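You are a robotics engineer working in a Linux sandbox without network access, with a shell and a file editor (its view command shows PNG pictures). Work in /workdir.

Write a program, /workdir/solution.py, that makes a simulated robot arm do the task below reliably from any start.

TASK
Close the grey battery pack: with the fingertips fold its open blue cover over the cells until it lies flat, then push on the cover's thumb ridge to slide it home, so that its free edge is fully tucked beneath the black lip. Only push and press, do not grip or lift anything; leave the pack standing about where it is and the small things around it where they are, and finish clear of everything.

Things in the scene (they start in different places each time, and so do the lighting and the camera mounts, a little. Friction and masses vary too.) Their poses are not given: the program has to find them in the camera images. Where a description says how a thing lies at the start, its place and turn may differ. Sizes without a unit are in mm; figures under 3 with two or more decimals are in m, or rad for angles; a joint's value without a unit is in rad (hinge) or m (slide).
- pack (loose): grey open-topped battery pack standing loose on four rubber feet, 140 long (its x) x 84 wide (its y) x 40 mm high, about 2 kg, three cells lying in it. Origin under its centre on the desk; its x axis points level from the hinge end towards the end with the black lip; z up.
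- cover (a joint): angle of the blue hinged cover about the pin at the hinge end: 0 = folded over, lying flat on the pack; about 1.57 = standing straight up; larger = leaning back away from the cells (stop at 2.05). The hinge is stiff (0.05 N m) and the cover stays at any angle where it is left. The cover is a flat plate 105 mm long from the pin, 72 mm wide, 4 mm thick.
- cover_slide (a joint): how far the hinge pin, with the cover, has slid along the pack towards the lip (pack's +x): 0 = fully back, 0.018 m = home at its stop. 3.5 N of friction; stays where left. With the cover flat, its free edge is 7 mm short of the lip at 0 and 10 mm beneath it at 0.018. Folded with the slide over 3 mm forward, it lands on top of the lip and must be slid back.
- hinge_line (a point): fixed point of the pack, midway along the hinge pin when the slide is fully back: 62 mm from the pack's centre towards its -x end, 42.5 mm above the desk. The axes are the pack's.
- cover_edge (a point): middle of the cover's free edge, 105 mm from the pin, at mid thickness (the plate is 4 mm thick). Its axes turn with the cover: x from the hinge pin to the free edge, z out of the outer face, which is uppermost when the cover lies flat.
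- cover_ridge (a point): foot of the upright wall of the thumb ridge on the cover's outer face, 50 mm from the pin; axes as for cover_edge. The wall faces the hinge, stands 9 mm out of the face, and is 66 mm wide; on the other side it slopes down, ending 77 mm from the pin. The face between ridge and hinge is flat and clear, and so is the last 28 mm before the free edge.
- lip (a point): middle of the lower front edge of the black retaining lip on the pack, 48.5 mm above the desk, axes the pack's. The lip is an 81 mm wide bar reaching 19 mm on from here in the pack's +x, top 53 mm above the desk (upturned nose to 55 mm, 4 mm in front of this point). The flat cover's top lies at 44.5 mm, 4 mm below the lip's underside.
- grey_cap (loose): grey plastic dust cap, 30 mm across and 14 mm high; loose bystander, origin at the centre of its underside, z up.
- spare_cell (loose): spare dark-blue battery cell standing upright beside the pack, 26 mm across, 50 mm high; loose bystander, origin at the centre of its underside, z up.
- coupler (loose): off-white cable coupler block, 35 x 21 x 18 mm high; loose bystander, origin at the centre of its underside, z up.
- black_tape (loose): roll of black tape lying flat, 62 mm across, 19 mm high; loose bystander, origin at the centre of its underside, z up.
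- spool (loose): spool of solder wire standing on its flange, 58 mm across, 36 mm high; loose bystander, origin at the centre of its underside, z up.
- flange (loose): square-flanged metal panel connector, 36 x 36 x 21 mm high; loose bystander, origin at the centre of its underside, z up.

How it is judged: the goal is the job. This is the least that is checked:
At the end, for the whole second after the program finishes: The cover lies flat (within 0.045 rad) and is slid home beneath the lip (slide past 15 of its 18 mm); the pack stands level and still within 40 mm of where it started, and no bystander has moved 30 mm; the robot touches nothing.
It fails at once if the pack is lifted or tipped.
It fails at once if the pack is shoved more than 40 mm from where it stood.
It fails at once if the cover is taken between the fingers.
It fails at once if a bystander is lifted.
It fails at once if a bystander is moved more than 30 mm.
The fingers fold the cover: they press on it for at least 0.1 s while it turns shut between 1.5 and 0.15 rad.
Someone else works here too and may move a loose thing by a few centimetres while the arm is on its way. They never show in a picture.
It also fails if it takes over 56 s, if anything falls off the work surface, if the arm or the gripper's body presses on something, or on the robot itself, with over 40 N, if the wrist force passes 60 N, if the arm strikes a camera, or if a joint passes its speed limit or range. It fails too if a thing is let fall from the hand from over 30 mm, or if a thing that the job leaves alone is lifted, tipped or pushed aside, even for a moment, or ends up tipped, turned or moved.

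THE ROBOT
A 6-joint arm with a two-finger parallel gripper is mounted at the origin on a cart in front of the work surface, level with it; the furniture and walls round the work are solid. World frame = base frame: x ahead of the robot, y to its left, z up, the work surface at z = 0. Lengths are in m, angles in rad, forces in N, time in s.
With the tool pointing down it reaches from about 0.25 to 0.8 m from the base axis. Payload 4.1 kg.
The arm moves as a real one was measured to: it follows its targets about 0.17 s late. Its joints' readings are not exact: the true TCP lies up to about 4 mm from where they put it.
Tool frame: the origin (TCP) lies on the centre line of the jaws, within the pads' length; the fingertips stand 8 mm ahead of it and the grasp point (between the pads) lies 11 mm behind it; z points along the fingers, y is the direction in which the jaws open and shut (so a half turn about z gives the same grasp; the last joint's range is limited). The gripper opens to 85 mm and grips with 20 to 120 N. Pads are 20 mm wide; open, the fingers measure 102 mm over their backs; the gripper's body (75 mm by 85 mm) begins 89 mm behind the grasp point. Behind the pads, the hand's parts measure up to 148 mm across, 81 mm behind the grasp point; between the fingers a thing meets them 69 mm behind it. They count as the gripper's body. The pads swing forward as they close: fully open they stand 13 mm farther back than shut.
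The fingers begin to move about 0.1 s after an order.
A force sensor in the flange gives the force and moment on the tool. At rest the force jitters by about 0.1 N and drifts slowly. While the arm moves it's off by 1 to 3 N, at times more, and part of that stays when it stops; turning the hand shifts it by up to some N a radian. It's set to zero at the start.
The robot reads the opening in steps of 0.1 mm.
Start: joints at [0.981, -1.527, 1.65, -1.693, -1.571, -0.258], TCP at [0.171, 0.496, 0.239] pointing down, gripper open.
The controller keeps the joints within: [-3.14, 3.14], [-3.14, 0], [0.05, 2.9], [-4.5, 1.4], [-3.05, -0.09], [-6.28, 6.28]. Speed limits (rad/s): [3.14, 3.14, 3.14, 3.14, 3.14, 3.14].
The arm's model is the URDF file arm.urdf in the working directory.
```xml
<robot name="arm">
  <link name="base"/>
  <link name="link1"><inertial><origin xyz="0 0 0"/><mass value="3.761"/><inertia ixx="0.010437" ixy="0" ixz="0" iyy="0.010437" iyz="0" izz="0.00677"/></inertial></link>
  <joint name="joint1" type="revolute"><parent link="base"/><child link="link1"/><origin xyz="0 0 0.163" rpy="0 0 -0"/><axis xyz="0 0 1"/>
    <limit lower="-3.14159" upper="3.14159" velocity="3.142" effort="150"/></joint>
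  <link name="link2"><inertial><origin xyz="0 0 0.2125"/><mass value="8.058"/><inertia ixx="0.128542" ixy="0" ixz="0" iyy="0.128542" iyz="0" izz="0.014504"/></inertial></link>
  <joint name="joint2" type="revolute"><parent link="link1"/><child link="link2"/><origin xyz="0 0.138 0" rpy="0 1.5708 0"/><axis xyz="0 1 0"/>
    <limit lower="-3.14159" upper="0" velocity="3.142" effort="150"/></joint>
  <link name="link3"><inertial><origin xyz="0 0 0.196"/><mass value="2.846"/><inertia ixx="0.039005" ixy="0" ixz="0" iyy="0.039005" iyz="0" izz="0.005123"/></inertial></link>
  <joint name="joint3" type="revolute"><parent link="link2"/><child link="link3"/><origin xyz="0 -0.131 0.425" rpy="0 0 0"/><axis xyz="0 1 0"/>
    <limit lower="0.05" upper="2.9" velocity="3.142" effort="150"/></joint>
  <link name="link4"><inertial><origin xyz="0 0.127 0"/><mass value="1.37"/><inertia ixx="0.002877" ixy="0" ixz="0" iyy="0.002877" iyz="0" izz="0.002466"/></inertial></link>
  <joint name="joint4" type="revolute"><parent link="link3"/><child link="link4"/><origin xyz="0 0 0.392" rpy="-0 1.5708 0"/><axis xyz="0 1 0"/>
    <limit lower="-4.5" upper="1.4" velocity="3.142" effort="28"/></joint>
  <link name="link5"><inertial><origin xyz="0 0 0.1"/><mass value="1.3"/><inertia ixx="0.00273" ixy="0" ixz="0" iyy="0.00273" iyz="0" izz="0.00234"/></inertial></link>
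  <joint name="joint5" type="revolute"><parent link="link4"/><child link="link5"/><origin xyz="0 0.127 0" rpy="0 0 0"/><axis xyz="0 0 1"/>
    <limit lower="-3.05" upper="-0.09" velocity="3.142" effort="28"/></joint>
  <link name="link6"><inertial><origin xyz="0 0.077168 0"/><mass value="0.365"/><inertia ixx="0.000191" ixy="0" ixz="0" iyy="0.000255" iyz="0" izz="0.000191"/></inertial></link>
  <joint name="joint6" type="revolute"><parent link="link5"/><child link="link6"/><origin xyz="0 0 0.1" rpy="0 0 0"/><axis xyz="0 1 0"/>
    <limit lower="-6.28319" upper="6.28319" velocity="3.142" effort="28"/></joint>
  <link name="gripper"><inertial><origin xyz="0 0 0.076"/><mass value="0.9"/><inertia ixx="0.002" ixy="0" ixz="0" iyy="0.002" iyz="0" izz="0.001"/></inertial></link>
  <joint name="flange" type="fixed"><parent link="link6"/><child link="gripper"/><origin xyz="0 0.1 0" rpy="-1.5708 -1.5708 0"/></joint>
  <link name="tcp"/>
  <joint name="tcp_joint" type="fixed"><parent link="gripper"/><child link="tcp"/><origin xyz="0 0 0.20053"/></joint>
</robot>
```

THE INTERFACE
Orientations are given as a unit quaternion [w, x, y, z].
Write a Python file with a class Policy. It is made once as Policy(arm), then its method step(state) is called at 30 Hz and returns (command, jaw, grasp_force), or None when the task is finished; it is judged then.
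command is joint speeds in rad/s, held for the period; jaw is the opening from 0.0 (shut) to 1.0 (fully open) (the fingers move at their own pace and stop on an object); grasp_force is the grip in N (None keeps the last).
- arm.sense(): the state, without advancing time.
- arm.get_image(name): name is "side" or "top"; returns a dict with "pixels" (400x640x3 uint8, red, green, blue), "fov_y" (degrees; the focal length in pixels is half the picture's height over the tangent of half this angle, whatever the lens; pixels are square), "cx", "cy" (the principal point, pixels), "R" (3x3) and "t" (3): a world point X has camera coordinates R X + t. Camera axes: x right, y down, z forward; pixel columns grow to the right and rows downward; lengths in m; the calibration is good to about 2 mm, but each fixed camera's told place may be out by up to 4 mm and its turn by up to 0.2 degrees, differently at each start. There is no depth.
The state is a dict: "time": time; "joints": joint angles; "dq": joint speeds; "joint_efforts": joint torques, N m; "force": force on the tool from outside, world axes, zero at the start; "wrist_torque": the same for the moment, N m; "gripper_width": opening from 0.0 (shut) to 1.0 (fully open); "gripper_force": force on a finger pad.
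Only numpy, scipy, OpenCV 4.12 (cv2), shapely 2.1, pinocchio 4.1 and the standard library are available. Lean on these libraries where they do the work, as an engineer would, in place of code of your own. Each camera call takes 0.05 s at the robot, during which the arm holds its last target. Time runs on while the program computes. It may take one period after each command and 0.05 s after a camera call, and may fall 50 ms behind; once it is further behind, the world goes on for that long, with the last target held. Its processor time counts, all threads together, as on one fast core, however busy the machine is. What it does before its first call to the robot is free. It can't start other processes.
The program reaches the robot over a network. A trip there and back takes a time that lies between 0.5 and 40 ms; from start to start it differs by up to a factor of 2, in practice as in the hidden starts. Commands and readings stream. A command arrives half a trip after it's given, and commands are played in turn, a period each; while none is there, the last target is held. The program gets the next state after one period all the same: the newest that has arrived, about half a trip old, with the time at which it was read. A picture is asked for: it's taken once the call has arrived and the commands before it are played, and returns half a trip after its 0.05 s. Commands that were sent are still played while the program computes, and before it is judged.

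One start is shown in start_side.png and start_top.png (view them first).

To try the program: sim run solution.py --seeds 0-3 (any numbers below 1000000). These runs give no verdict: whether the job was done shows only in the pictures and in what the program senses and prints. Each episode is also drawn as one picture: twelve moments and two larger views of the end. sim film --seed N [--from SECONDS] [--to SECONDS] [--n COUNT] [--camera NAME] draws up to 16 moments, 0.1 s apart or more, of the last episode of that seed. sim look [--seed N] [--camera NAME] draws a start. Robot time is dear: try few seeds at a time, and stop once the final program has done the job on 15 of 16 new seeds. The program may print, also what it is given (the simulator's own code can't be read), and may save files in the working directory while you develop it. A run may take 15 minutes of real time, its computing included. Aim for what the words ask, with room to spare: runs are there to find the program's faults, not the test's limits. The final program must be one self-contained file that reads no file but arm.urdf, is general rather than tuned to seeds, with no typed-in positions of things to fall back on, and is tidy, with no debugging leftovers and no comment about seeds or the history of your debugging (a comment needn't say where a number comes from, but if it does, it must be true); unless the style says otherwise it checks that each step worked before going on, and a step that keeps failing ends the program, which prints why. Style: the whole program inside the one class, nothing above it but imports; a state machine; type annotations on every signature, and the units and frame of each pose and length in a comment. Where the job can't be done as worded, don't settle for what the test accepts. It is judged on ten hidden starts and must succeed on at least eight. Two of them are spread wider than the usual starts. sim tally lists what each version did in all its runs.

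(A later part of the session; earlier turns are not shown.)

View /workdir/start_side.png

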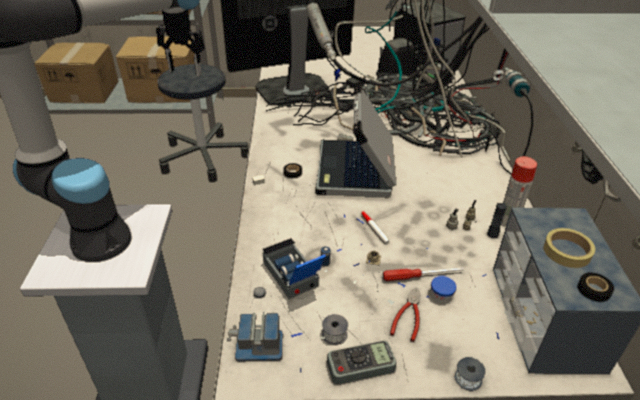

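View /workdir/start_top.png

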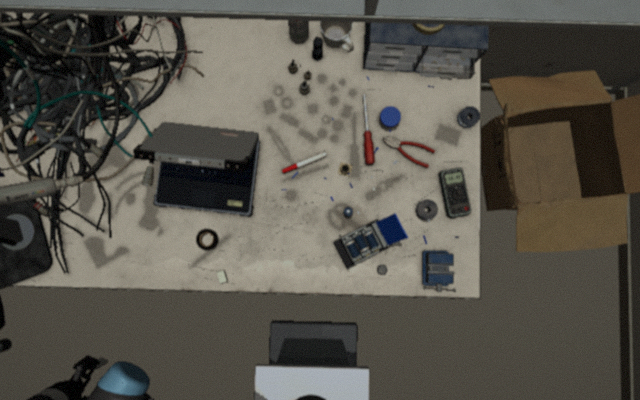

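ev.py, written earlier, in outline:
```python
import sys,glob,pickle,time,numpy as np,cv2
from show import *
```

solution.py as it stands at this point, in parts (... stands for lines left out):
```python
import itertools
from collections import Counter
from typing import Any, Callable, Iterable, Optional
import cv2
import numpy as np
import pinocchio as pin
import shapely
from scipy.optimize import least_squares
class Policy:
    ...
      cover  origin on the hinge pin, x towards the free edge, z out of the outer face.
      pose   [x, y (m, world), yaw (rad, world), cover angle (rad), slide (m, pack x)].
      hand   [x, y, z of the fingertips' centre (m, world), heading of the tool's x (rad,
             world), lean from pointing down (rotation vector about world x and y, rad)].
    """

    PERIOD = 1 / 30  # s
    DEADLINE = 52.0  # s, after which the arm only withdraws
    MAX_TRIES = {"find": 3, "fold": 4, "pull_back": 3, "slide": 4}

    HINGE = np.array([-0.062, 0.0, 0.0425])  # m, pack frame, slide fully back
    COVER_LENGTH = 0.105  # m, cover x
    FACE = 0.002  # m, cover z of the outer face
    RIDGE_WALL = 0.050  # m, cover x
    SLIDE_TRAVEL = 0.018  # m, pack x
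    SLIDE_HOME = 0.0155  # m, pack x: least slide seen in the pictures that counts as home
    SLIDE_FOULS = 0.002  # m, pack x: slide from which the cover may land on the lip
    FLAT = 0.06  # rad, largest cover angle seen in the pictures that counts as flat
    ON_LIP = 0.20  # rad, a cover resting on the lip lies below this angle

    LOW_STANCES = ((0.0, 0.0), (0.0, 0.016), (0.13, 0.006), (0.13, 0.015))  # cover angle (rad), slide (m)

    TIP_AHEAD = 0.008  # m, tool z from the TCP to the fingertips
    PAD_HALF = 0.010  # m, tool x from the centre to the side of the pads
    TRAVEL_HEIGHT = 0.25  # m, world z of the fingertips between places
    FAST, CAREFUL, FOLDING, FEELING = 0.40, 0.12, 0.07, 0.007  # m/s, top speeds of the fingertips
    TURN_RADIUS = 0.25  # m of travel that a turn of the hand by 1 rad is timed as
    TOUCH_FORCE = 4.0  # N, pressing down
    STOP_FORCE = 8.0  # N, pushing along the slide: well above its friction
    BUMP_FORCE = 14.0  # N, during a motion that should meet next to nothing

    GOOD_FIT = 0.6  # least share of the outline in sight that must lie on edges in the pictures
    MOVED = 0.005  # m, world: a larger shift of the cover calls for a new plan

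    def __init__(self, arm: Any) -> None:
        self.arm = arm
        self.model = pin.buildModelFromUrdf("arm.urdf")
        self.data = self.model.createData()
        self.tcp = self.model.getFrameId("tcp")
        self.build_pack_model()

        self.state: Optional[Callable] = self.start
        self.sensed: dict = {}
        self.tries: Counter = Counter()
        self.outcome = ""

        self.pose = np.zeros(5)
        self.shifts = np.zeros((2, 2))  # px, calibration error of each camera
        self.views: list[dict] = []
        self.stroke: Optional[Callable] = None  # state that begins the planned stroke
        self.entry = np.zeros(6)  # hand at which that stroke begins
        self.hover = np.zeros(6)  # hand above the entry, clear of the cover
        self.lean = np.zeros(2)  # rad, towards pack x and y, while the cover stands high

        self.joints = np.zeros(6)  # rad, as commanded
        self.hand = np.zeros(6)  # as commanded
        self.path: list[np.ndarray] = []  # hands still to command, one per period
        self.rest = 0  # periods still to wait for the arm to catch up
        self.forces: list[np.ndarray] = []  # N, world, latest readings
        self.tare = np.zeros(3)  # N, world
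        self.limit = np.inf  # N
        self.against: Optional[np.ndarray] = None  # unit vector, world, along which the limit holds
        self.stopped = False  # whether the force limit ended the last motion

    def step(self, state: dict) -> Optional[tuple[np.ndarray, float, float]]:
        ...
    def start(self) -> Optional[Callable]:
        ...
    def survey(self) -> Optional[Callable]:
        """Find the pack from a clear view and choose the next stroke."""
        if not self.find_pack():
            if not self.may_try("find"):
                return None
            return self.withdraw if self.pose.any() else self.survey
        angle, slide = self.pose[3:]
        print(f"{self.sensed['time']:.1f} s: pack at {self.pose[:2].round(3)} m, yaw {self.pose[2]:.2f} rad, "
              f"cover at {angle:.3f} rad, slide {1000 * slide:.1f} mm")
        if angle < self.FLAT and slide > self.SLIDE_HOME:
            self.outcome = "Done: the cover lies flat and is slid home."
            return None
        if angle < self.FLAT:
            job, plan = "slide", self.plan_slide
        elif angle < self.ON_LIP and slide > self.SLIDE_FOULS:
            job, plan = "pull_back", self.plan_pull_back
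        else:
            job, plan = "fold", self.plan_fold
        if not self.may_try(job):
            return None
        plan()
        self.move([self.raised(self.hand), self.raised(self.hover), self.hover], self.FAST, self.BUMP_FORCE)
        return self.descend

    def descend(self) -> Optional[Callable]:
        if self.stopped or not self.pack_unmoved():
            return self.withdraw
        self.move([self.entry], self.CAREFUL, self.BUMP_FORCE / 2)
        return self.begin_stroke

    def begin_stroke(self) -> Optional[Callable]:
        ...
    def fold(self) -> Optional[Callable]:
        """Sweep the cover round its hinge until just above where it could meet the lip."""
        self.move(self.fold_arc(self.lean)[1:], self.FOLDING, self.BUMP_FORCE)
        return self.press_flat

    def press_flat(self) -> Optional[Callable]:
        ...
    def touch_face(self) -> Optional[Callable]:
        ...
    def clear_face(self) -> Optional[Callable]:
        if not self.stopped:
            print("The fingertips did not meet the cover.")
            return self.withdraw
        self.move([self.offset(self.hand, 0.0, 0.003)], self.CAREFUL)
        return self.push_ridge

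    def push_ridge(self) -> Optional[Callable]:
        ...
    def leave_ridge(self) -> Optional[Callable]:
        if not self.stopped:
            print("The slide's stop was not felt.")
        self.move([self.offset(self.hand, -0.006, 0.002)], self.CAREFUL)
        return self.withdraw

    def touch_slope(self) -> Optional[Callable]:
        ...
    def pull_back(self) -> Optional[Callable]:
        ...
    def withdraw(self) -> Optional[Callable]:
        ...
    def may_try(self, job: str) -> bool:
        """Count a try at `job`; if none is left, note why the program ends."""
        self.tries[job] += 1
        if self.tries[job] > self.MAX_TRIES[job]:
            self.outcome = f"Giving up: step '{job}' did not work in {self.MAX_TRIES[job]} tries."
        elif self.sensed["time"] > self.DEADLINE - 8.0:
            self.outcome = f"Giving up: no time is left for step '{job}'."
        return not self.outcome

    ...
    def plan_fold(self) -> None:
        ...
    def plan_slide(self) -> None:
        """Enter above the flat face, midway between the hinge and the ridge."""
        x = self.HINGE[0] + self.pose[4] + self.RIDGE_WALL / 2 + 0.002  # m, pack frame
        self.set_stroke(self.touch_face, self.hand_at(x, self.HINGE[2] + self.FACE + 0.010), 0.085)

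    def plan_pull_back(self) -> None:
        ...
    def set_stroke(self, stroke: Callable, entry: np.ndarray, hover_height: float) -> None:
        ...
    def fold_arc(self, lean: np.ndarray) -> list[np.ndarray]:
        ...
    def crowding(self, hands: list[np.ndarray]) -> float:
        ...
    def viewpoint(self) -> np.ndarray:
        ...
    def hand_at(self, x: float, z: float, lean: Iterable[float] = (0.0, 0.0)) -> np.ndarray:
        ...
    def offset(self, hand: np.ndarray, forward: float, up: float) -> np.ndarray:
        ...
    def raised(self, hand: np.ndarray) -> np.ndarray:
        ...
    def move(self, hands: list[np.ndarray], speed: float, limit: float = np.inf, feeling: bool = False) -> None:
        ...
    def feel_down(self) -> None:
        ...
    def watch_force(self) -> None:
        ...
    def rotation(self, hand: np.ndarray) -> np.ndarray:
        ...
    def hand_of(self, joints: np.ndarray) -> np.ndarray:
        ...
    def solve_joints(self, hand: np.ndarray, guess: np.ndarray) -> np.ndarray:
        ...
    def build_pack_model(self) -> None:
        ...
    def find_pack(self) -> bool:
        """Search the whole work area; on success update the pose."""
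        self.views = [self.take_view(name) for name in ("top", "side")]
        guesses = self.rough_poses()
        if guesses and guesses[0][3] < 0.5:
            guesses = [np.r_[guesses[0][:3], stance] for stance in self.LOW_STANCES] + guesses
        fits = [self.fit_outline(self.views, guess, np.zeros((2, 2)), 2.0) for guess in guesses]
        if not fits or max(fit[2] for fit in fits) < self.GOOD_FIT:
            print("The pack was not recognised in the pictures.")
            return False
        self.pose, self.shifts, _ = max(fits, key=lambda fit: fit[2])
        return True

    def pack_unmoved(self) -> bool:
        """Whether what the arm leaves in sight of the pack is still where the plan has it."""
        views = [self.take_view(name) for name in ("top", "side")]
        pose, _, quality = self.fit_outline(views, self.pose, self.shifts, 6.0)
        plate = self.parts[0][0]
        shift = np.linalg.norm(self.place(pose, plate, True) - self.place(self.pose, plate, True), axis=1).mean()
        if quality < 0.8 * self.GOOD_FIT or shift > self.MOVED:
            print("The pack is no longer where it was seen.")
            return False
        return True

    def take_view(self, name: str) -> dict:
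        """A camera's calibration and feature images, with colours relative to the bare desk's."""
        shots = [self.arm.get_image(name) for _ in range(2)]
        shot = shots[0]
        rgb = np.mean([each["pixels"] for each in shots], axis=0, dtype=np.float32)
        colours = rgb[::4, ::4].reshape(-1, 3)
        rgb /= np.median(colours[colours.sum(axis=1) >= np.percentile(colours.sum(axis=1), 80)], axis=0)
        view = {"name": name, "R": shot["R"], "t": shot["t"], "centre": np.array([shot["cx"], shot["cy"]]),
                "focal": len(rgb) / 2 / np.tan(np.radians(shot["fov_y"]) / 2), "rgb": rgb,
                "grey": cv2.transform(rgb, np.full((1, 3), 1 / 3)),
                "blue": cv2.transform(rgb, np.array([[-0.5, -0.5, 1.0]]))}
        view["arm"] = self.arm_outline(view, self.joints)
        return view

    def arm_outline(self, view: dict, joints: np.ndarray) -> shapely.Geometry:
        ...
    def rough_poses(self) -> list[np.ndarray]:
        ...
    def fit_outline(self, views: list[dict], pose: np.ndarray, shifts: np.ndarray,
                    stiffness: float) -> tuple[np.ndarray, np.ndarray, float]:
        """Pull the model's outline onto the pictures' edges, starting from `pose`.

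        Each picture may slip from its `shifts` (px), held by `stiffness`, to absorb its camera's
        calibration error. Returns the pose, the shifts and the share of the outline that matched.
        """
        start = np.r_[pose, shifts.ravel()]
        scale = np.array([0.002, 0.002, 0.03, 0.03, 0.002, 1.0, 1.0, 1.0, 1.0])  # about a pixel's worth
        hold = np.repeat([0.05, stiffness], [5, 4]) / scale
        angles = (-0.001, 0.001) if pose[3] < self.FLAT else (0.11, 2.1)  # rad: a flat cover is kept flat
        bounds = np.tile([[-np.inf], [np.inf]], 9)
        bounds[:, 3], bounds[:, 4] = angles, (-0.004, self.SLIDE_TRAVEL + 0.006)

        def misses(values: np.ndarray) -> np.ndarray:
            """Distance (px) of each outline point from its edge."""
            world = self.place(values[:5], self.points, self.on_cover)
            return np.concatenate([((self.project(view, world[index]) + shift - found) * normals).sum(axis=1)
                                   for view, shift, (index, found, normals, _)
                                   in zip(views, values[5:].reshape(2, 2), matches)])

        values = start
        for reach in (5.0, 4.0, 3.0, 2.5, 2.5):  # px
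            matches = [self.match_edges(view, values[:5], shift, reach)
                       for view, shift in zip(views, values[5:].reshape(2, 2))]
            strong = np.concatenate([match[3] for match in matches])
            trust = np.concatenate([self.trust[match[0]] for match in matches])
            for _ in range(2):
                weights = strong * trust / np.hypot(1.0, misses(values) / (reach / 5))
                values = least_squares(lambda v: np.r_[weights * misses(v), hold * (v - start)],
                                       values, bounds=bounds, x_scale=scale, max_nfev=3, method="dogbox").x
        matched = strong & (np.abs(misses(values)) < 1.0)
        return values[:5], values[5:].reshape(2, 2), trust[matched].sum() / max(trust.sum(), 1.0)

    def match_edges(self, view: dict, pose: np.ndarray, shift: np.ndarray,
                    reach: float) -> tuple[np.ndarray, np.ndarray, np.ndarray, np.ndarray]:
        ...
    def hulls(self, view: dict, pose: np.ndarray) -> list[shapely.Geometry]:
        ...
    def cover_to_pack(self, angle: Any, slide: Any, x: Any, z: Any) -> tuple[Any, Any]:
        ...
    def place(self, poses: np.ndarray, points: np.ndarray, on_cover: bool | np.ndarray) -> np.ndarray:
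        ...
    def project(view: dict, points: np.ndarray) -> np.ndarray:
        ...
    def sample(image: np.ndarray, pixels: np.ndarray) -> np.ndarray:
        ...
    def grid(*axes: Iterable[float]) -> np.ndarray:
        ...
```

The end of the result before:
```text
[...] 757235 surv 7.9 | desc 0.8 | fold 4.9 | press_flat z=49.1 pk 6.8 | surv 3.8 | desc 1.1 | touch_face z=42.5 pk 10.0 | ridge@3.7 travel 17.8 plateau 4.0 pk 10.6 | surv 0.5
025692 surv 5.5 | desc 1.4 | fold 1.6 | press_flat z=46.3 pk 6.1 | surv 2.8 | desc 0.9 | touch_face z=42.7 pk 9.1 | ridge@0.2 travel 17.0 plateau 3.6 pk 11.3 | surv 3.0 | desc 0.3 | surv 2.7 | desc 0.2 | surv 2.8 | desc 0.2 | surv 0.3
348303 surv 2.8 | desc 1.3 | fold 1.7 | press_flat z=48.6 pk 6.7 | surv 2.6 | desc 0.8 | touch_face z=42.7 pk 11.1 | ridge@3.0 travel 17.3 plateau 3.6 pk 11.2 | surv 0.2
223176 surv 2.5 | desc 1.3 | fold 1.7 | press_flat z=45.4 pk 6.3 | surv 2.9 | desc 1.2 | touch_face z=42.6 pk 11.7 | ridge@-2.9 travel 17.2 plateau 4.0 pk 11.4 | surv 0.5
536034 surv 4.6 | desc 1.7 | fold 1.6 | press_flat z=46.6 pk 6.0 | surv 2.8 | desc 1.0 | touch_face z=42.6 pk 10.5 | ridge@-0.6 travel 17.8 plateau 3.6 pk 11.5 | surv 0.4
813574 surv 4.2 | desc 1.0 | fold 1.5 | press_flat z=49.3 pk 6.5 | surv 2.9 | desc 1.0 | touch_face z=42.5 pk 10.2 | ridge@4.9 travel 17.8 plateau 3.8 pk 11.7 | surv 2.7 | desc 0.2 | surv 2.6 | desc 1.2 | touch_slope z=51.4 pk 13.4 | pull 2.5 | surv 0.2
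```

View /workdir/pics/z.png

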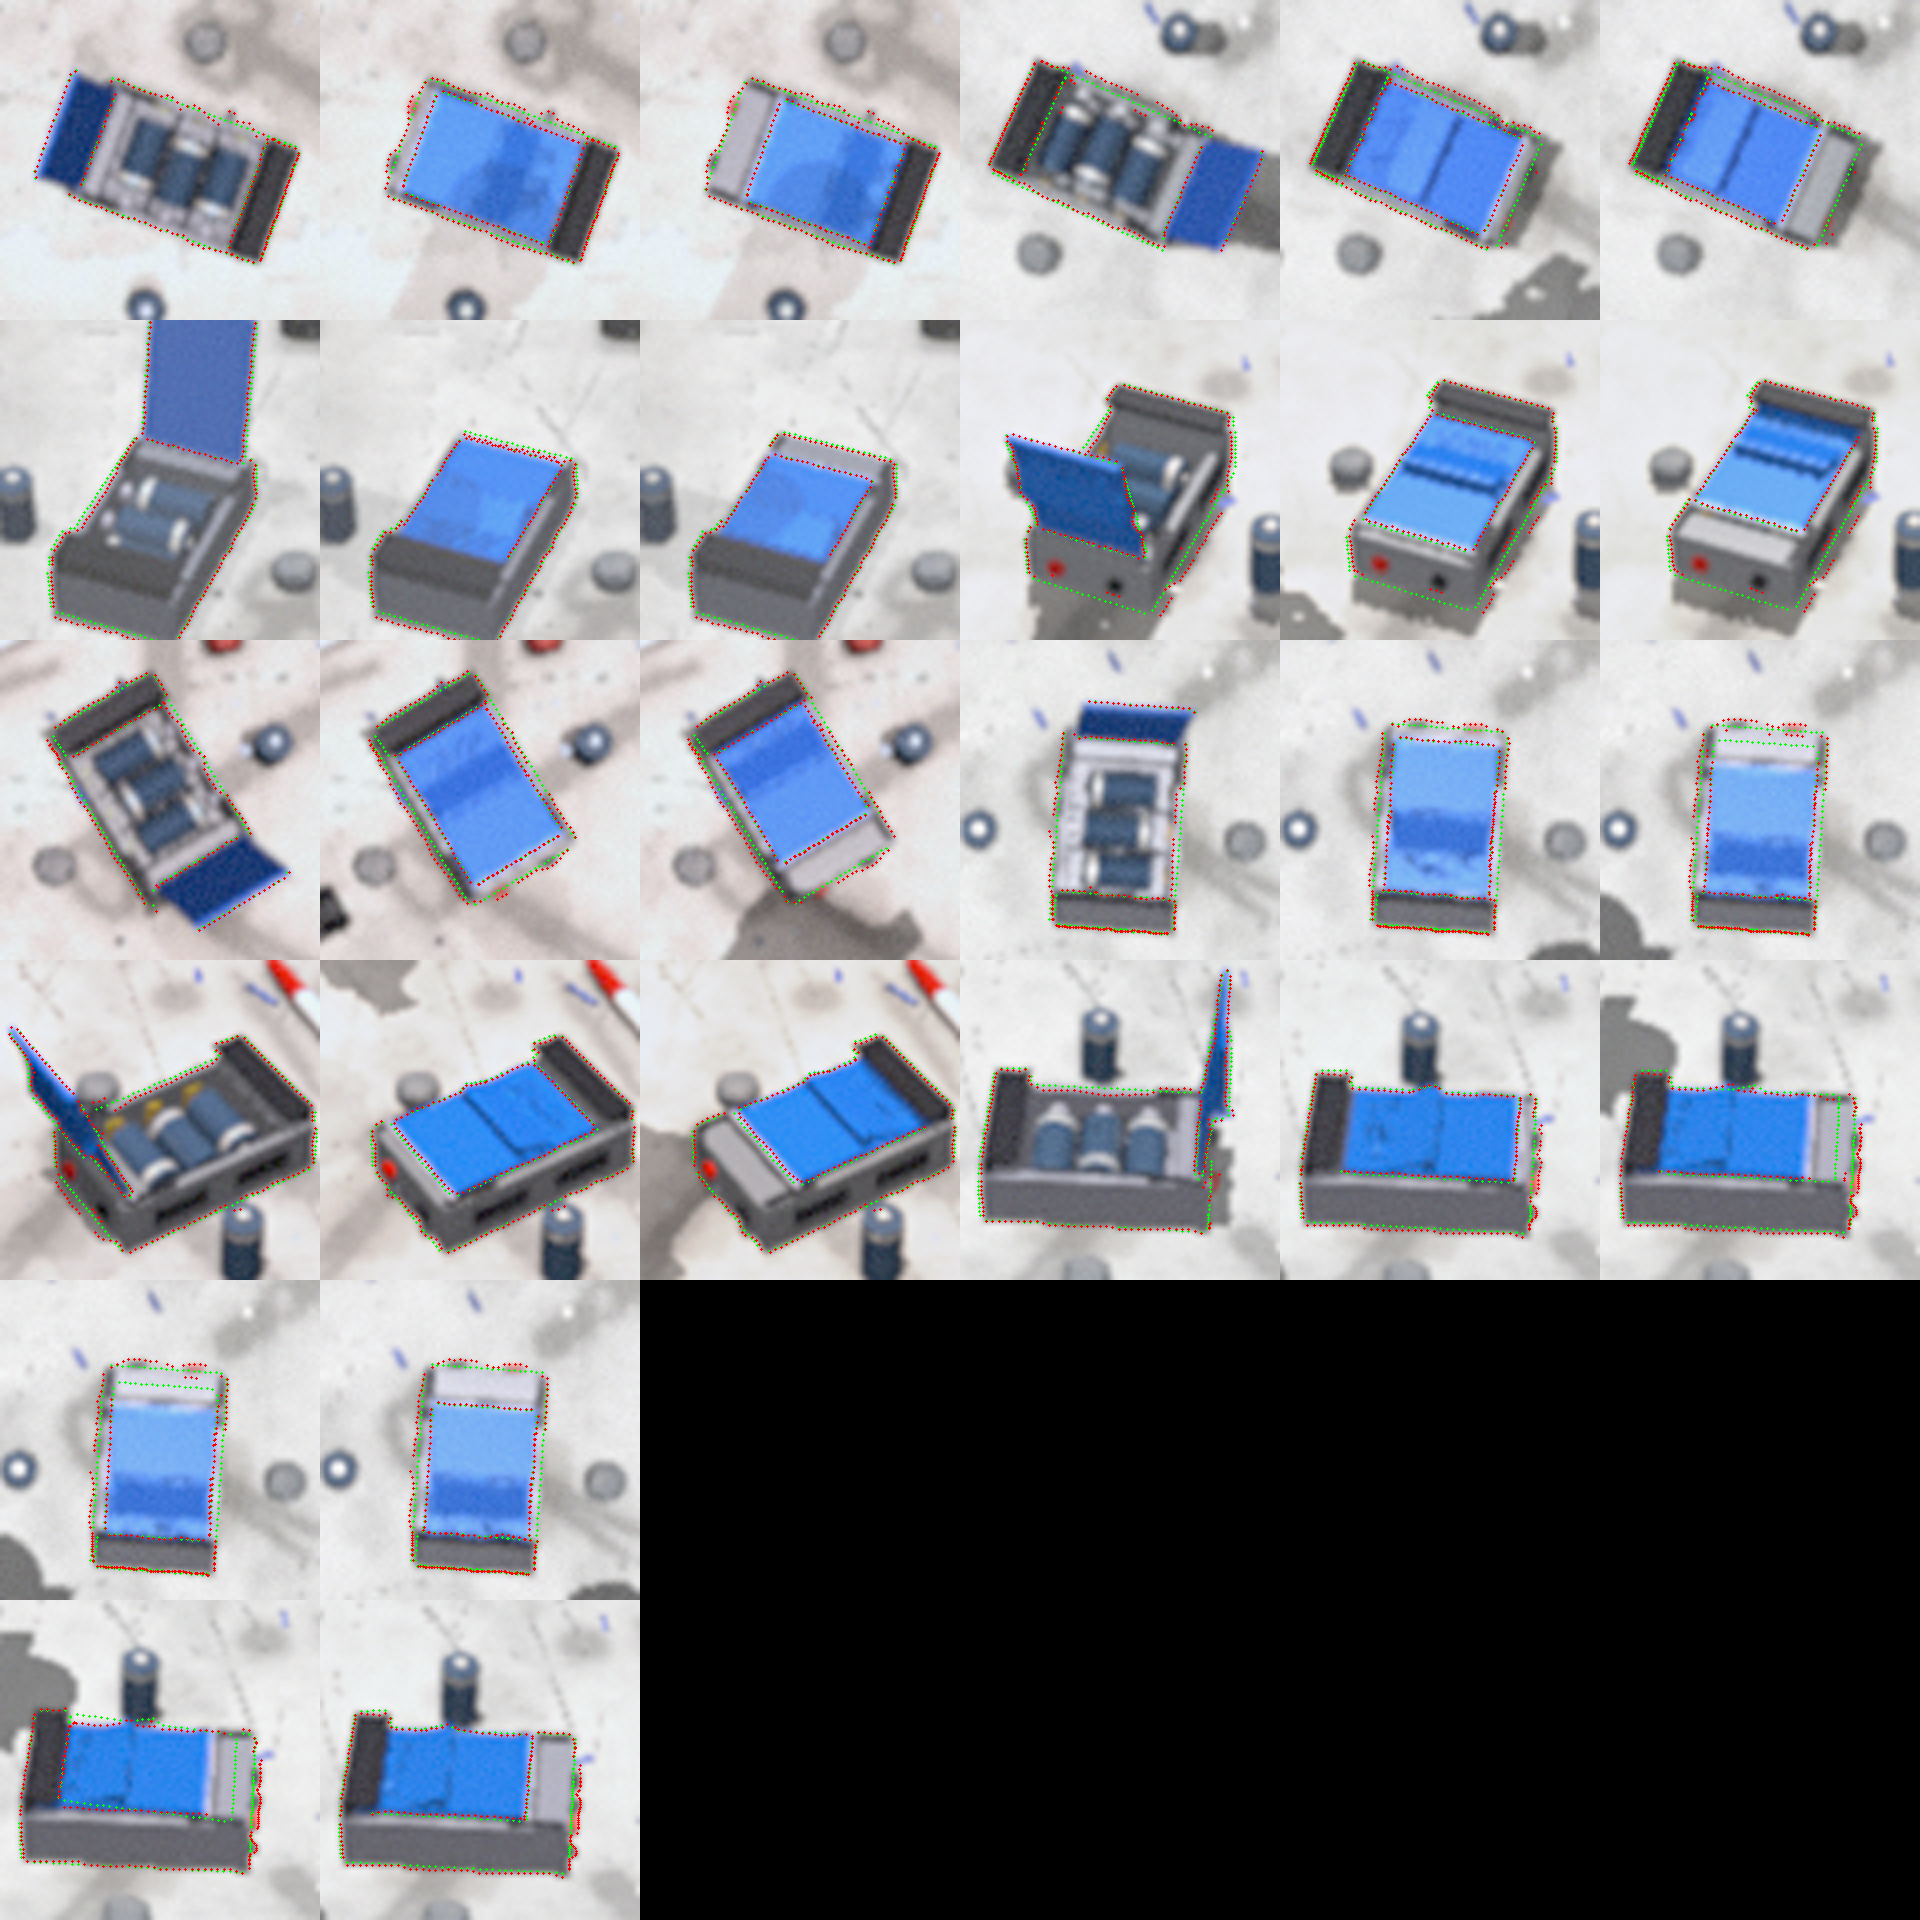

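```bash
cd /workdir; python3 - <<'E'
s=open('solution.py').read()
def rep(a,b):
    global s
    assert s.count(a)==1,a
    s=s.replace(a,b)
rep('''        angles = (-0.001, 0.001) if pose[3] < self.FLAT else (0.11, 2.1)  # rad: a flat cover is kept flat
        bounds = np.tile([[-np.inf], [np.inf]], 9)
        bounds[:, 3], bounds[:, 4] = angles, (-0.004, self.SLIDE_TRAVEL + 0.006)
''','''        angles = (0.0, 0.0) if pose[3] < self.FLAT else (0.12, 2.1)  # rad: flat stays flat, raised clears the lip
        low, high = np.transpose([angles, (-0.003, self.SLIDE_TRAVEL + 0.004)])  # limits of the angle and the slide
''')
rep('''        values = start
''','''        def residuals(values: np.ndarray) -> np.ndarray:
            excess = (values[3:5] - np.clip(values[3:5], low, high)) / scale[3:5]
            return np.r_[weights * misses(values), hold * (values - start), 30.0 * excess]

        values = start
''')
rep('''least_squares(lambda v: np.r_[weights * misses(v), hold * (v - start)],
                                       values, bounds=bounds, x_scale=scale, max_nfev=3, method="dogbox").x''','''least_squares(residuals, values, x_scale=scale, max_nfev=6, ftol=1e-3).x''')
rep("0.40, 0.12, 0.07, 0.007","0.40, 0.07, 0.07, 0.007")
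rep("FAST, CAREFUL, FOLDING, FEELING = 0.40, 0.07, 0.07, 0.007","FAST, CAREFUL, FEELING = 0.40, 0.07, 0.007")
rep("self.FOLDING","self.CAREFUL")
rep("DEADLINE = 52.0  # s, after which the arm only withdraws","LAST_STROKE = 42.0  # s, latest time at which a stroke can be planned and still be finished")
rep("self.DEADLINE - 8.0","self.LAST_STROKE")
rep("MOVED = 0.005","MOVED = 0.006")
rep('''        self.outcome = ""
''','''        self.outcome = ""
        self.stop_felt = False  # whether the last push on the ridge ended at the slide's stop
''')
rep("slide > self.SLIDE_HOME:","slide > self.SLIDE_HOME and self.stop_felt:")
rep('''        if not self.stopped:
            print("The slide's''','''        self.stop_felt = self.stopped
        if not self.stopped:
            print("The slide's''')
rep("x = self.HINGE[0] + self.pose[4] + self.RIDGE_WALL / 2 + 0.002","x = self.HINGE[0] + np.clip(self.pose[4], 0.0, self.SLIDE_TRAVEL) + self.RIDGE_WALL / 2")
open('solution.py','w').write(s)
E
cat > mv.py <<'E'
from ev import *
for f in sys.argv[1:]:
    L=pickle.load(open(f,'rb'));base=None
    for n,(t,P,vs) in enumerate(looks(L)):
        sv=any(p[0]==t and p[1]<3 for p in L['poses'])
        if sv:
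            it=iter(vs);P.take_view=lambda n:next(it);P.find_pack();base=(P.pose,P.shifts);continue
        if t>20:break
        res=[]
        for r in (0,.01,.015,.02,.03,.045):
            worst=0
            for a in (np.arange(8)*np.pi/4+base[0][2] if r else [0]):
                p0=base[0]+[r*np.cos(a),r*np.sin(a),0,0,0]
                p,_,q=P.fit_outline(vs,p0,base[1],6.)
                pl=P.parts[0][0];sh=np.linalg.norm(P.place(p,pl,True)-P.place(p0,pl,True),axis=1).mean()
                if sh<.006 or not r: worst=max(worst,q)
            res.append(f'{worst:.2f}'+(f'({sh*1e3:.1f})' if not r else ''))
        print(f[-10:-4],round(t),*res)
E
export OMP_NUM_THREADS=1 OPENBLAS_NUM_THREADS=1; python3 ev.py logs/*.pkl & python3 mv.py logs/*.pkl > mv.txt; wait; cat mv.txt
```

```text
757235@0 True [ 0.5629  0.0798  3.5307  1.876  -0.0026] | (1.88,-2.6):0.88 (0.20,22.0):0.38 0.5
757235@13 True [ 0.5646  0.0794  3.5281 -0.0001  0.001 ] | (-0.00,1.0):0.91 (-0.00,1.0):0.91 (0.12,0.2):0.78 (0.12,0.2):0.76 (-0.00,1.0):0.91 (-0.00,-3.0):0.19 0.86
757235@27 True [ 0.5635  0.079   3.529  -0.0001  0.0175] | (-0.00,17.5):0.92 (-0.00,17.5):0.92 (0.12,6.8):0.54 (0.12,17.0):0.68 (-0.00,17.5):0.92 (-0.00,-3.0):0.17 1.03
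025692@0 True [ 0.5627 -0.0844  0.7942  1.9329  0.0014] | (1.93,1.4):0.85 (0.00,-0.2):0.47 0.66
025692@13 True [ 0.5614 -0.0834  0.8003 -0.      0.0031] | (-0.00,3.0):0.89 (-0.00,3.1):0.89 (0.12,3.7):0.79 (0.12,3.7):0.79 (0.12,3.7):0.80 (-0.00,-3.0):0.20 0.93
025692@26 True [ 0.5616 -0.0833  0.8038  0.      0.0206] | (0.00,20.6):0.93 (0.00,21.0):0.93 (0.12,3.3):0.70 (0.12,20.4):0.65 (0.00,21.0):0.93 (-0.00,-3.0):0.21 1.01
025692@30 True [ 0.5619 -0.0831  0.8037  0.      0.021 ] | (0.00,20.8):0.92 (0.00,21.0):0.92 (0.12,3.3):0.70 (0.12,20.4):0.64 (0.00,21.0):0.92 (-0.00,-3.0):0.20 0.85
025692@33 True [ 0.5619 -0.0831  0.8038  0.      0.021 ] | (0.00,20.7):0.92 (0.00,21.0):0.93 (0.12,3.4):0.71 (0.12,20.4):0.65 (0.00,21.0):0.93 (1.13,10.2):0.30 1.08
025692@37 True [ 0.5619 -0.0831  0.803   0.      0.021 ] | (0.00,20.7):0.92 (0.00,21.0):0.93 (0.12,3.4):0.70 (0.12,20.3):0.66 (0.00,21.0):0.93 (-0.00,-3.0):0.21 1.05
348303@0 True [ 0.4786 -0.0326  4.3264  1.8089 -0.0005] | (1.81,-0.5):0.95 (1.72,-0.8):0.32 0.59
348303@11 True [ 0.4788 -0.0321  4.3305 -0.      0.0026] | (-0.00,2.6):0.95 (-0.00,2.6):0.95 (0.12,2.6):0.92 (0.12,2.6):0.92 (-0.00,2.6):0.95 (1.73,-0.7):0.33 0.97
348303@25 True [ 0.4786 -0.0326  4.3321 -0.      0.0193] | (-0.00,19.3):0.96 (-0.00,19.3):0.96 (0.25,20.0):0.77 (0.12,19.8):0.77 (0.12,19.8):0.77 (1.73,0.2):0.31 1.0
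223176@0 True [ 0.5646 -0.0554  1.1179  1.8634  0.0008] | (1.86,0.8):0.84 (1.18,14.4):0.27 0.72
223176@13 True [ 0.5639 -0.0569  1.1287 -0.0001  0.0038] | (-0.00,3.8):0.92 (-0.00,3.8):0.92 (0.12,1.9):0.75 (0.12,1.9):0.75 (0.12,1.9):0.75 (1.18,14.0):0.28 1.04
223176@25 True [ 0.564  -0.057   1.1284  0.      0.0216] | (0.00,0.9):0.76 (0.00,21.6):0.91 (0.12,2.0):0.69 (0.12,19.6):0.68 (0.12,5.8):0.63 (0.99,-2.8):0.26 1.03
536034@0 True [ 0.6245 -0.0918  0.5175  1.9261  0.0003] | (1.93,0.3):0.89 (1.17,10.7):0.28 0.68
536034@12 True [ 0.6239 -0.0924  0.5201 -0.0001  0.0027] | (-0.00,2.7):0.92 (-0.00,2.7):0.92 (0.12,1.4):0.76 (0.12,1.5):0.76 (-0.00,2.7):0.92 (-0.00,-3.0):0.29 1.07
536034@26 True [ 0.6247 -0.0919  0.5224  0.      0.0192] | (0.00,19.1):0.87 (0.00,19.2):0.89 (0.12,3.2):0.68 (0.12,19.3):0.64 (0.00,19.2):0.89 (1.17,12.1):0.28 0.86
813574@0 True [ 0.5444 -0.1003  3.0487  1.6731 -0.0009] | (1.67,-0.9):0.89 (-0.00,-3.0):0.19 0.71
813574@12 True [ 0.5449 -0.0997  3.0517  0.      0.0022] | (0.00,2.2):0.92 (0.00,2.2):0.92 (0.12,1.6):0.86 (0.12,1.6):0.86 (0.00,2.2):0.92 (-0.00,-3.0):0.20 1.05
813574@26 True [ 0.5444 -0.0998  3.0583  0.      0.0192] | (0.00,1.6):0.69 (0.00,19.2):0.91 (0.12,4.0):0.71 (0.12,19.2):0.66 (0.00,19.2):0.91 (-0.00,-3.0):0.15 1.09
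813574@30 True [ 0.5444 -0.0998  3.0582  0.      0.0191] | (0.00,-3.0):0.59 (0.00,19.1):0.91 (0.12,4.0):0.71 (0.12,19.2):0.66 (0.00,19.1):0.91 (-0.00,-3.0):0.16 1.03
813574@40 True [ 0.5444 -0.0999  3.0549  0.      0.0191] | (0.00,19.1):0.91 (0.00,19.0):0.91 (0.12,4.0):0.72 (0.12,19.1):0.66 (0.00,19.0):0.91 (-0.00,-3.0):0.18 0.72
757235 3 0.90(1.6) 0.00 0.00 0.00 0.00 0.15
757235 5 0.89(0.6) 0.00 0.00 0.00 0.00 0.27
757235 15 0.93(0.8) 0.00 0.00 0.00 0.46 0.54
757235 16 0.93(0.7) 0.00 0.00 0.00 0.51 0.54
025692 4 0.84(0.1) 0.00 0.00 0.00 0.00 0.14
025692 5 0.83(0.9) 0.00 0.00 0.00 0.25 0.14
025692 15 0.91(3.7) 0.00 0.00 0.81 0.37 0.08
025692 16 0.90(3.6) 0.00 0.00 0.00 0.41 0.30
348303 3 0.92(1.8) 0.00 0.00 0.00 0.27 0.00
348303 4 0.90(1.8) 0.00 0.00 0.00 0.22 0.00
348303 13 0.92(0.4) 0.00 0.00 0.00 0.55 0.48
348303 14 0.93(0.4) 0.00 0.00 0.00 0.62 0.29
223176 3 0.82(0.6) 0.00 0.00 0.00 0.00 0.00
223176 5 0.85(0.8) 0.00 0.00 0.54 0.00 0.33
223176 15 0.88(2.6) 0.00 0.00 0.00 0.40 0.11
223176 16 0.91(2.9) 0.00 0.00 0.00 0.41 0.08
536034 3 0.90(0.5) 0.00 0.00 0.52 0.34 0.00
536034 5 0.88(1.6) 0.00 0.00 0.00 0.00 0.00
536034 15 0.95(1.8) 0.00 0.00 0.00 0.45 0.27
536034 16 0.92(2.0) 0.00 0.00 0.00 0.42 0.27
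813574 4 0.87(1.4) 0.00 0.00 0.00 0.58 0.51
813574 5 0.85(1.4) 0.00 0.00 0.00 0.57 0.53
813574 14 0.87(0.8) 0.00 0.00 0.31 0.26 0.17
813574 15 0.78(1.0) 0.00 0.00 0.31 0.27 0.34
```

```bash
cd /workdir; python3 - <<'E'
s=open('solution.py').read()
def rep(a,b):
    global s
    assert s.count(a)==1,a
    s=s.replace(a,b)
a=s.index('    def pack_unmoved'); b=s.index('    def take_view')
s=s[:a]+'''    def pack_unmoved(self) -> bool:
        """Whether what the arm leaves in sight of the pack is still where the plan has it."""
        if self.false_alarm:
            return True
        views = [self.take_view(name) for name in ("top", "side")]
        pose, _, quality = self.fit_outline(views, self.pose, self.shifts, 6.0)
        self.alarm = quality < self.GOOD_FIT or self.differ(pose, self.pose)
        if self.alarm:
            print("The pack seems to have been moved: looking again.")
        return not self.alarm

    def differ(self, pose: np.ndarray, other: np.ndarray) -> bool:
        """Whether any part of the pack lies elsewhere in the two poses."""
        return any(np.linalg.norm(self.place(pose, corners, moves) - self.place(other, corners, moves), axis=1).mean()
                   > self.MOVED for corners, moves in self.parts)

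'''+s[b:]
rep("GOOD_FIT = 0.6 ","GOOD_FIT = 0.66 ")
rep("a larger shift of the cover calls","a larger shift of a part of the pack calls")
rep('''        self.views: list[dict] = []
''','''        self.views: list[dict] = []
        self.alarm = False  # whether the last look past the arm doubted the pose
        self.false_alarm = False  # whether a clear view then confirmed it: the arm hides too much there
''')
rep('''        self.pose, self.shifts, _ = max(fits, key=lambda fit: fit[2])
''','''        pose, self.shifts, _ = max(fits, key=lambda fit: fit[2])
        self.false_alarm = self.alarm and not self.differ(pose, self.pose)
        self.pose, self.alarm = pose, False
''')
open('solution.py','w').write(s)
E
sed -i 's/s.DEADLINE=60/s.LAST_STROKE=70/' induce.txt
cat > shift.txt <<'E'


_Log = Policy
class Policy(_Log):
    """Test only: the first and the after-fold pose are 3 cm off, as if the pack had then been moved."""
    n=0
    def find_pack(s):
        r=super().find_pack(); s.n+=1
        if s.n in (1,3):
            a=np.random.default_rng().uniform(0,6.28); s.pose=s.pose+[.03*np.cos(a),.03*np.sin(a),0,0,0]
        return r
E
cat solution.py logger.txt > dev.py;  cat dev.py induce.txt > dev_lip.py; cat dev.py shift.txt > dev_shift.py
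sim run dev_lip.py --seeds 4,5 ; sim run dev_shift.py --seeds 9 | grep -v 'fit '
```

```text
seed 4: ran (54.86 s, 2.47 s of it while the program computed)
  peaks (forces smoothed over 0.04 s; joint_speed as a share of its limit): {'wrist_N': 30.46, 'joint_speed': 0.33}
  printed:
      0.0 start 
       fit [ 4.7860e-01 -3.2600e-02  4.3264e+00  1.8089e+00 -5.0000e-04] 0.95
       fit [ 5.3190e-01 -3.2870e-01  9.8000e-03  1.7225e+00 -8.0000e-04] 0.32
      0.0 survey 
      0.7 pre 
      3.3 pre2 
      5.0 pre3 
      6.5 pre4 
      8.1 pre5 
      8.8 withdraw 
       fit [ 0.4792 -0.0323  4.3261  1.0349  0.0062] 0.93
       fit [ 5.3180e-01 -3.2880e-01  1.0900e-02  1.7233e+00 -7.0000e-04] 0.32
    10.4 s: pack at [ 0.479 -0.032] m, yaw 4.33 rad, cover at 1.035 rad, slide 6.2 mm
      10.4 survey 
       check [ 0.0005  0.     -0.008  -0.0056  0.0002] 0.93
      12.2 descend 
       check [ 0.0005 -0.     -0.0068 -0.0054  0.0002] 0.93
      13.7 begin_stroke 
      13.9 fold [0. 0.]
      15.9 press_flat 
      16.9 withdraw 
       fit [ 4.7740e-01 -3.2500e-02  4.3228e+00  1.0000e-04  5.5000e-03] 0.92
       fit [ 4.7740e-01 -3.2500e-02  4.3228e+00  1.0000e-04  5.5000e-03] 0.92
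       fit [ 0.4792 -0.0321  4.3316  0.1437  0.0062] 0.97
       fit [ 0.4792 -0.0321  4.3316  0.1436  0.0062] 0.97
       fit [ 4.7740e-01 -3.2500e-02  4.3228e+00  1.0000e-04  5.5000e-03] 0.92
       fit [ 5.3200e-01 -3.2850e-01  4.5000e-03  1.7239e+00 -8.0000e-04] 0.33
    18.4 s: pack at [ 0.479 -0.032] m, yaw 4.33 rad, cover at 0.144 rad, slide 6.2 mm
      18.4 survey 
       check [-0.0002 -0.0007  0.0094 -0.0122 -0.0004] 0.97
      20.4 descend 
       check [-0.0002 -0.0007  0.0093 -0.0132 -0.0004] 0.96
      21.6 begin_stroke 
      21.8 touch_slope 
      24.5 pull_back 
      26.0 withdraw 
       fit [ 0.4781 -0.0324  4.3274  0.      0.005 ] 0.94
       fit [ 0.4781 -0.0324  4.3274  0.      0.005 ] 0.94
       fit [ 0.4793 -0.0325  4.3339  0.1199  0.0054] 0.96
       fit [ 0.4793 -0.0325  4.3339  0.1199  0.0054] 0.96
       fit [ 0.4781 -0.0324  4.3274  0.      0.005 ] 0.94
       fit [ 5.318e-01 -3.288e-01  1.350e-02  1.723e+00 -7.000e-04] 0.32
    27.6 s: pack at [ 0.479 -0.032] m, yaw 4.33 rad, cover at 0.120 rad, slide 5.4 mm
      27.6 survey 
       check [-0.0001 -0.0018  0.0098  0.0001 -0.0017] 0.94
      29.7 descend 
       check [-0.0002 -0.0019  0.0104  0.0001 -0.0018] 0.95
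      31.0 begin_stroke 
      31.2 touch_slope 
      35.2 pull_back 
      36.9 withdraw 
       fit [ 4.7870e-01 -3.2200e-02  4.3312e+00 -0.0000e+00  1.8000e-03] 0.96
       fit [ 4.7870e-01 -3.2200e-02  4.3312e+00 -0.0000e+00  1.8000e-03] 0.96
       fit [ 4.7930e-01 -3.3100e-02  4.3322e+00  1.1980e-01  1.6000e-03] 0.93
       fit [ 4.7930e-01 -3.3100e-02  4.3323e+00  1.1980e-01  1.7000e-03] 0.93
       fit [ 4.7870e-01 -3.2200e-02  4.3312e+00 -0.0000e+00  1.8000e-03] 0.96
       fit [ 5.3180e-01 -3.2910e-01  1.3000e-02  1.7253e+00 -7.0000e-04] 0.32
    38.5 s: pack at [ 0.479 -0.032] m, yaw 4.33 rad, cover at -0.000 rad, slide 1.8 mm
      38.5 survey 
       check [ 0.0001 -0.0002  0.0043  0.     -0.0004] 0.94
      40.7 descend 
       check [ 0.0001 -0.0002  0.0053  0.      0.0003] 0.93
      42.0 begin_stroke 
      42.2 touch_face 
      44.4 clear_face 
      45.2 push_ridge 
      50.6 leave_ridge 
      51.3 withdraw 
       fit [ 0.4786 -0.0326  4.3314 -0.      0.0192] 0.96
       fit [ 0.4786 -0.0326  4.3314 -0.      0.0192] 0.96
       fit [ 0.4795 -0.0325  4.33    0.2477  0.0199] 0.77
       fit [ 0.4794 -0.0324  4.3306  0.12    0.0197] 0.77
       fit [ 0.4794 -0.0324  4.3306  0.12    0.0197] 0.77
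       fit [ 5.3190e-01 -3.2840e-01  9.9000e-03  1.7234e+00 -7.0000e-04] 0.33
    52.9 s: pack at [ 0.479 -0.033] m, yaw 4.33 rad, cover at -0.000 rad, slide 19.2 mm
      52.9 survey 
    Done: the cover lies flat and is slid home.
    logs/r1799220428205190370.pkl
seed 5: ran (56.18 s, 2.56 s of it while the program computed)
  peaks (forces smoothed over 0.04 s; joint_speed as a share of its limit): {'wrist_N': 18.74, 'joint_speed': 0.3}
  printed:
      0.0 start 
       fit [ 6.2450e-01 -9.1800e-02  5.1750e-01  1.9261e+00  3.0000e-04] 0.89
       fit [0.645  0.2199 3.0007 1.1695 0.0107] 0.28
      0.0 survey 
      0.6 pre 
      3.9 pre2 
      5.7 pre3 
      7.3 pre4 
      8.8 pre5 
      9.6 withdraw 
       fit [ 0.6243 -0.0922  0.5179  0.9818  0.0097] 0.92
       fit [0.6424 0.2179 2.9461 1.1741 0.0078] 0.2
    11.1 s: pack at [ 0.624 -0.092] m, yaw 0.52 rad, cover at 0.982 rad, slide 9.7 mm
      11.1 survey 
       check [-0.0001  0.0006 -0.002   0.0098  0.0002] 0.94
      12.9 descend 
       check [-0.0004  0.0011  0.0016  0.0006  0.0003] 0.97
      14.3 begin_stroke 
      14.6 fold [0. 0.]
      16.5 press_flat 
      17.5 withdraw 
       fit [ 6.248e-01 -9.090e-02  5.226e-01  1.000e-04  9.000e-03] 0.72
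       fit [ 6.248e-01 -9.100e-02  5.226e-01  1.000e-04  9.000e-03] 0.71
       fit [ 0.6245 -0.0922  0.52    0.1445  0.01  ] 0.92
       fit [ 0.6245 -0.0922  0.52    0.1445  0.0101] 0.92
       fit [ 0.6245 -0.0922  0.52    0.1448  0.01  ] 0.92
       fit [ 6.794e-01  2.101e-01  3.061e+00  0.000e+00 -3.000e-03] 0.2
    19.2 s: pack at [ 0.624 -0.092] m, yaw 0.52 rad, cover at 0.145 rad, slide 10.0 mm
      19.2 survey 
       check [-0.001   0.0008  0.0047 -0.0186  0.0018] 0.98
      21.4 descend 
       check [-0.001   0.0006  0.0021 -0.0159  0.0019] 0.97
      22.6 begin_stroke 
      22.8 touch_slope 
      25.4 pull_back 
      27.2 withdraw 
       fit [ 6.245e-01 -9.100e-02  5.276e-01  1.000e-04  4.900e-03] 0.83
       fit [ 6.245e-01 -9.100e-02  5.275e-01  1.000e-04  4.900e-03] 0.83
       fit [ 0.6247 -0.0922  0.5189  0.12    0.0054] 0.93
       fit [ 0.6247 -0.0922  0.5189  0.12    0.0054] 0.93
       fit [ 0.6247 -0.0922  0.5189  0.12    0.0054] 0.93
       fit [ 6.7970e-01  2.1020e-01  3.0653e+00  0.0000e+00 -3.0000e-03] 0.21
    28.9 s: pack at [ 0.625 -0.092] m, yaw 0.52 rad, cover at 0.120 rad, slide 5.4 mm
      28.9 survey 
       check [-0.0007  0.0002 -0.0106 -0.      0.0016] 0.98
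      31.2 descend 
       check [-0.0005  0.0003 -0.0095 -0.      0.0017] 0.97
      32.4 begin_stroke 
      32.6 touch_slope 
      36.9 pull_back 
      38.4 withdraw 
       fit [ 6.238e-01 -9.240e-02  5.209e-01 -1.000e-04  2.400e-03] 0.92
       fit [ 6.238e-01 -9.240e-02  5.209e-01 -1.000e-04  2.400e-03] 0.92
       fit [ 0.6253 -0.0928  0.5227  0.1199  0.001 ] 0.75
       fit [ 0.6253 -0.0928  0.5228  0.1199  0.001 ] 0.75
       fit [ 6.238e-01 -9.240e-02  5.209e-01 -1.000e-04  2.400e-03] 0.92
       fit [ 6.7950e-01  2.0840e-01  3.0548e+00 -0.0000e+00 -3.0000e-03] 0.27
    40.1 s: pack at [ 0.624 -0.092] m, yaw 0.52 rad, cover at -0.000 rad, slide 2.4 mm
      40.1 survey 
       check [ 0.      0.0014  0.0114 -0.      0.0004] 0.94
      42.4 descend 
       check [0.0002 0.0012 0.0062 0.     0.0009] 0.91
      43.7 begin_stroke 
      44.0 touch_face 
      46.2 clear_face 
      46.9 push_ridge 
      51.8 leave_ridge 
      52.5 withdraw 
       fit [ 0.6246 -0.0919  0.522   0.      0.0191] 0.88
       fit [ 0.6247 -0.0918  0.5218  0.      0.0192] 0.88
       fit [ 0.6254 -0.0928  0.5235  0.1198  0.0032] 0.68
       fit [ 0.6263 -0.0925  0.5216  0.12    0.0195] 0.65
       fit [ 0.6247 -0.0918  0.5218  0.      0.0192] 0.88
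       fit [0.6454 0.2111 3.0643 1.1683 0.0112] 0.26
    54.2 s: pack at [ 0.625 -0.092] m, yaw 0.52 rad, cover at 0.000 rad, slide 19.2 mm
      54.2 survey 
    Done: the cover lies flat and is slid home.
    logs/r1799220432615235088.pkl
seed 4 drawn, picture: /workdir/pics/film_20_4.png
seed 5 drawn, picture: /workdir/pics/film_20_5.png
2 run
seed 9: ran (36.73 s, 2.16 s of it while the program computed)
  peaks (forces smoothed over 0.04 s; joint_speed as a share of its limit): {'wrist_N': 13.62, 'joint_speed': 0.48}
  printed:
      0.0 start 
    0.0 s: pack at [ 0.475 -0.185] m, yaw 5.59 rad, cover at 1.885 rad, slide 0.2 mm
      0.0 survey 
       check [ 0.0027 -0.0002 -0.0281 -0.0054 -0.0005] 0.31
    The pack seems to have been moved: looking again.
      3.3 descend 
      3.6 withdraw 
    4.8 s: pack at [ 0.496 -0.164] m, yaw 5.59 rad, cover at 1.884 rad, slide 0.1 mm
      4.8 survey 
       check [ 0.0001  0.0002  0.001  -0.0007 -0.0002] 0.87
      6.8 descend 
       check [ 0.0003  0.0005 -0.0026  0.0146 -0.0003] 0.86
      8.6 begin_stroke 
      8.8 fold [0.25 0.5 ]
      13.3 press_flat 
      15.4 withdraw 
    17.1 s: pack at [ 0.466 -0.165] m, yaw 5.57 rad, cover at -0.000 rad, slide 3.2 mm
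      17.1 survey 
       check [0.0174 0.0119 0.0052 0.     0.0159] 0.62
    The pack seems to have been moved: looking again.
      19.2 descend 
      19.4 withdraw 
    20.9 s: pack at [ 0.496 -0.164] m, yaw 5.57 rad, cover at -0.000 rad, slide 3.1 mm
      20.9 survey 
       check [-0.0002 -0.0001 -0.002   0.     -0.0007] 0.98
      22.9 descend 
       check [-0.0001 -0.0002 -0.0018  0.     -0.0009] 0.99
      24.3 begin_stroke 
      24.5 touch_face 
      26.7 clear_face 
      27.5 push_ridge 
      32.4 leave_ridge 
      33.2 withdraw 
    34.8 s: pack at [ 0.496 -0.164] m, yaw 5.57 rad, cover at -0.000 rad, slide 19.5 mm
      34.8 survey 
    Done: the cover lies flat and is slid home.
    logs/r1799220543875270006.pkl
seed 9 drawn, picture: /workdir/pics/film_21_9.png
1 run
```

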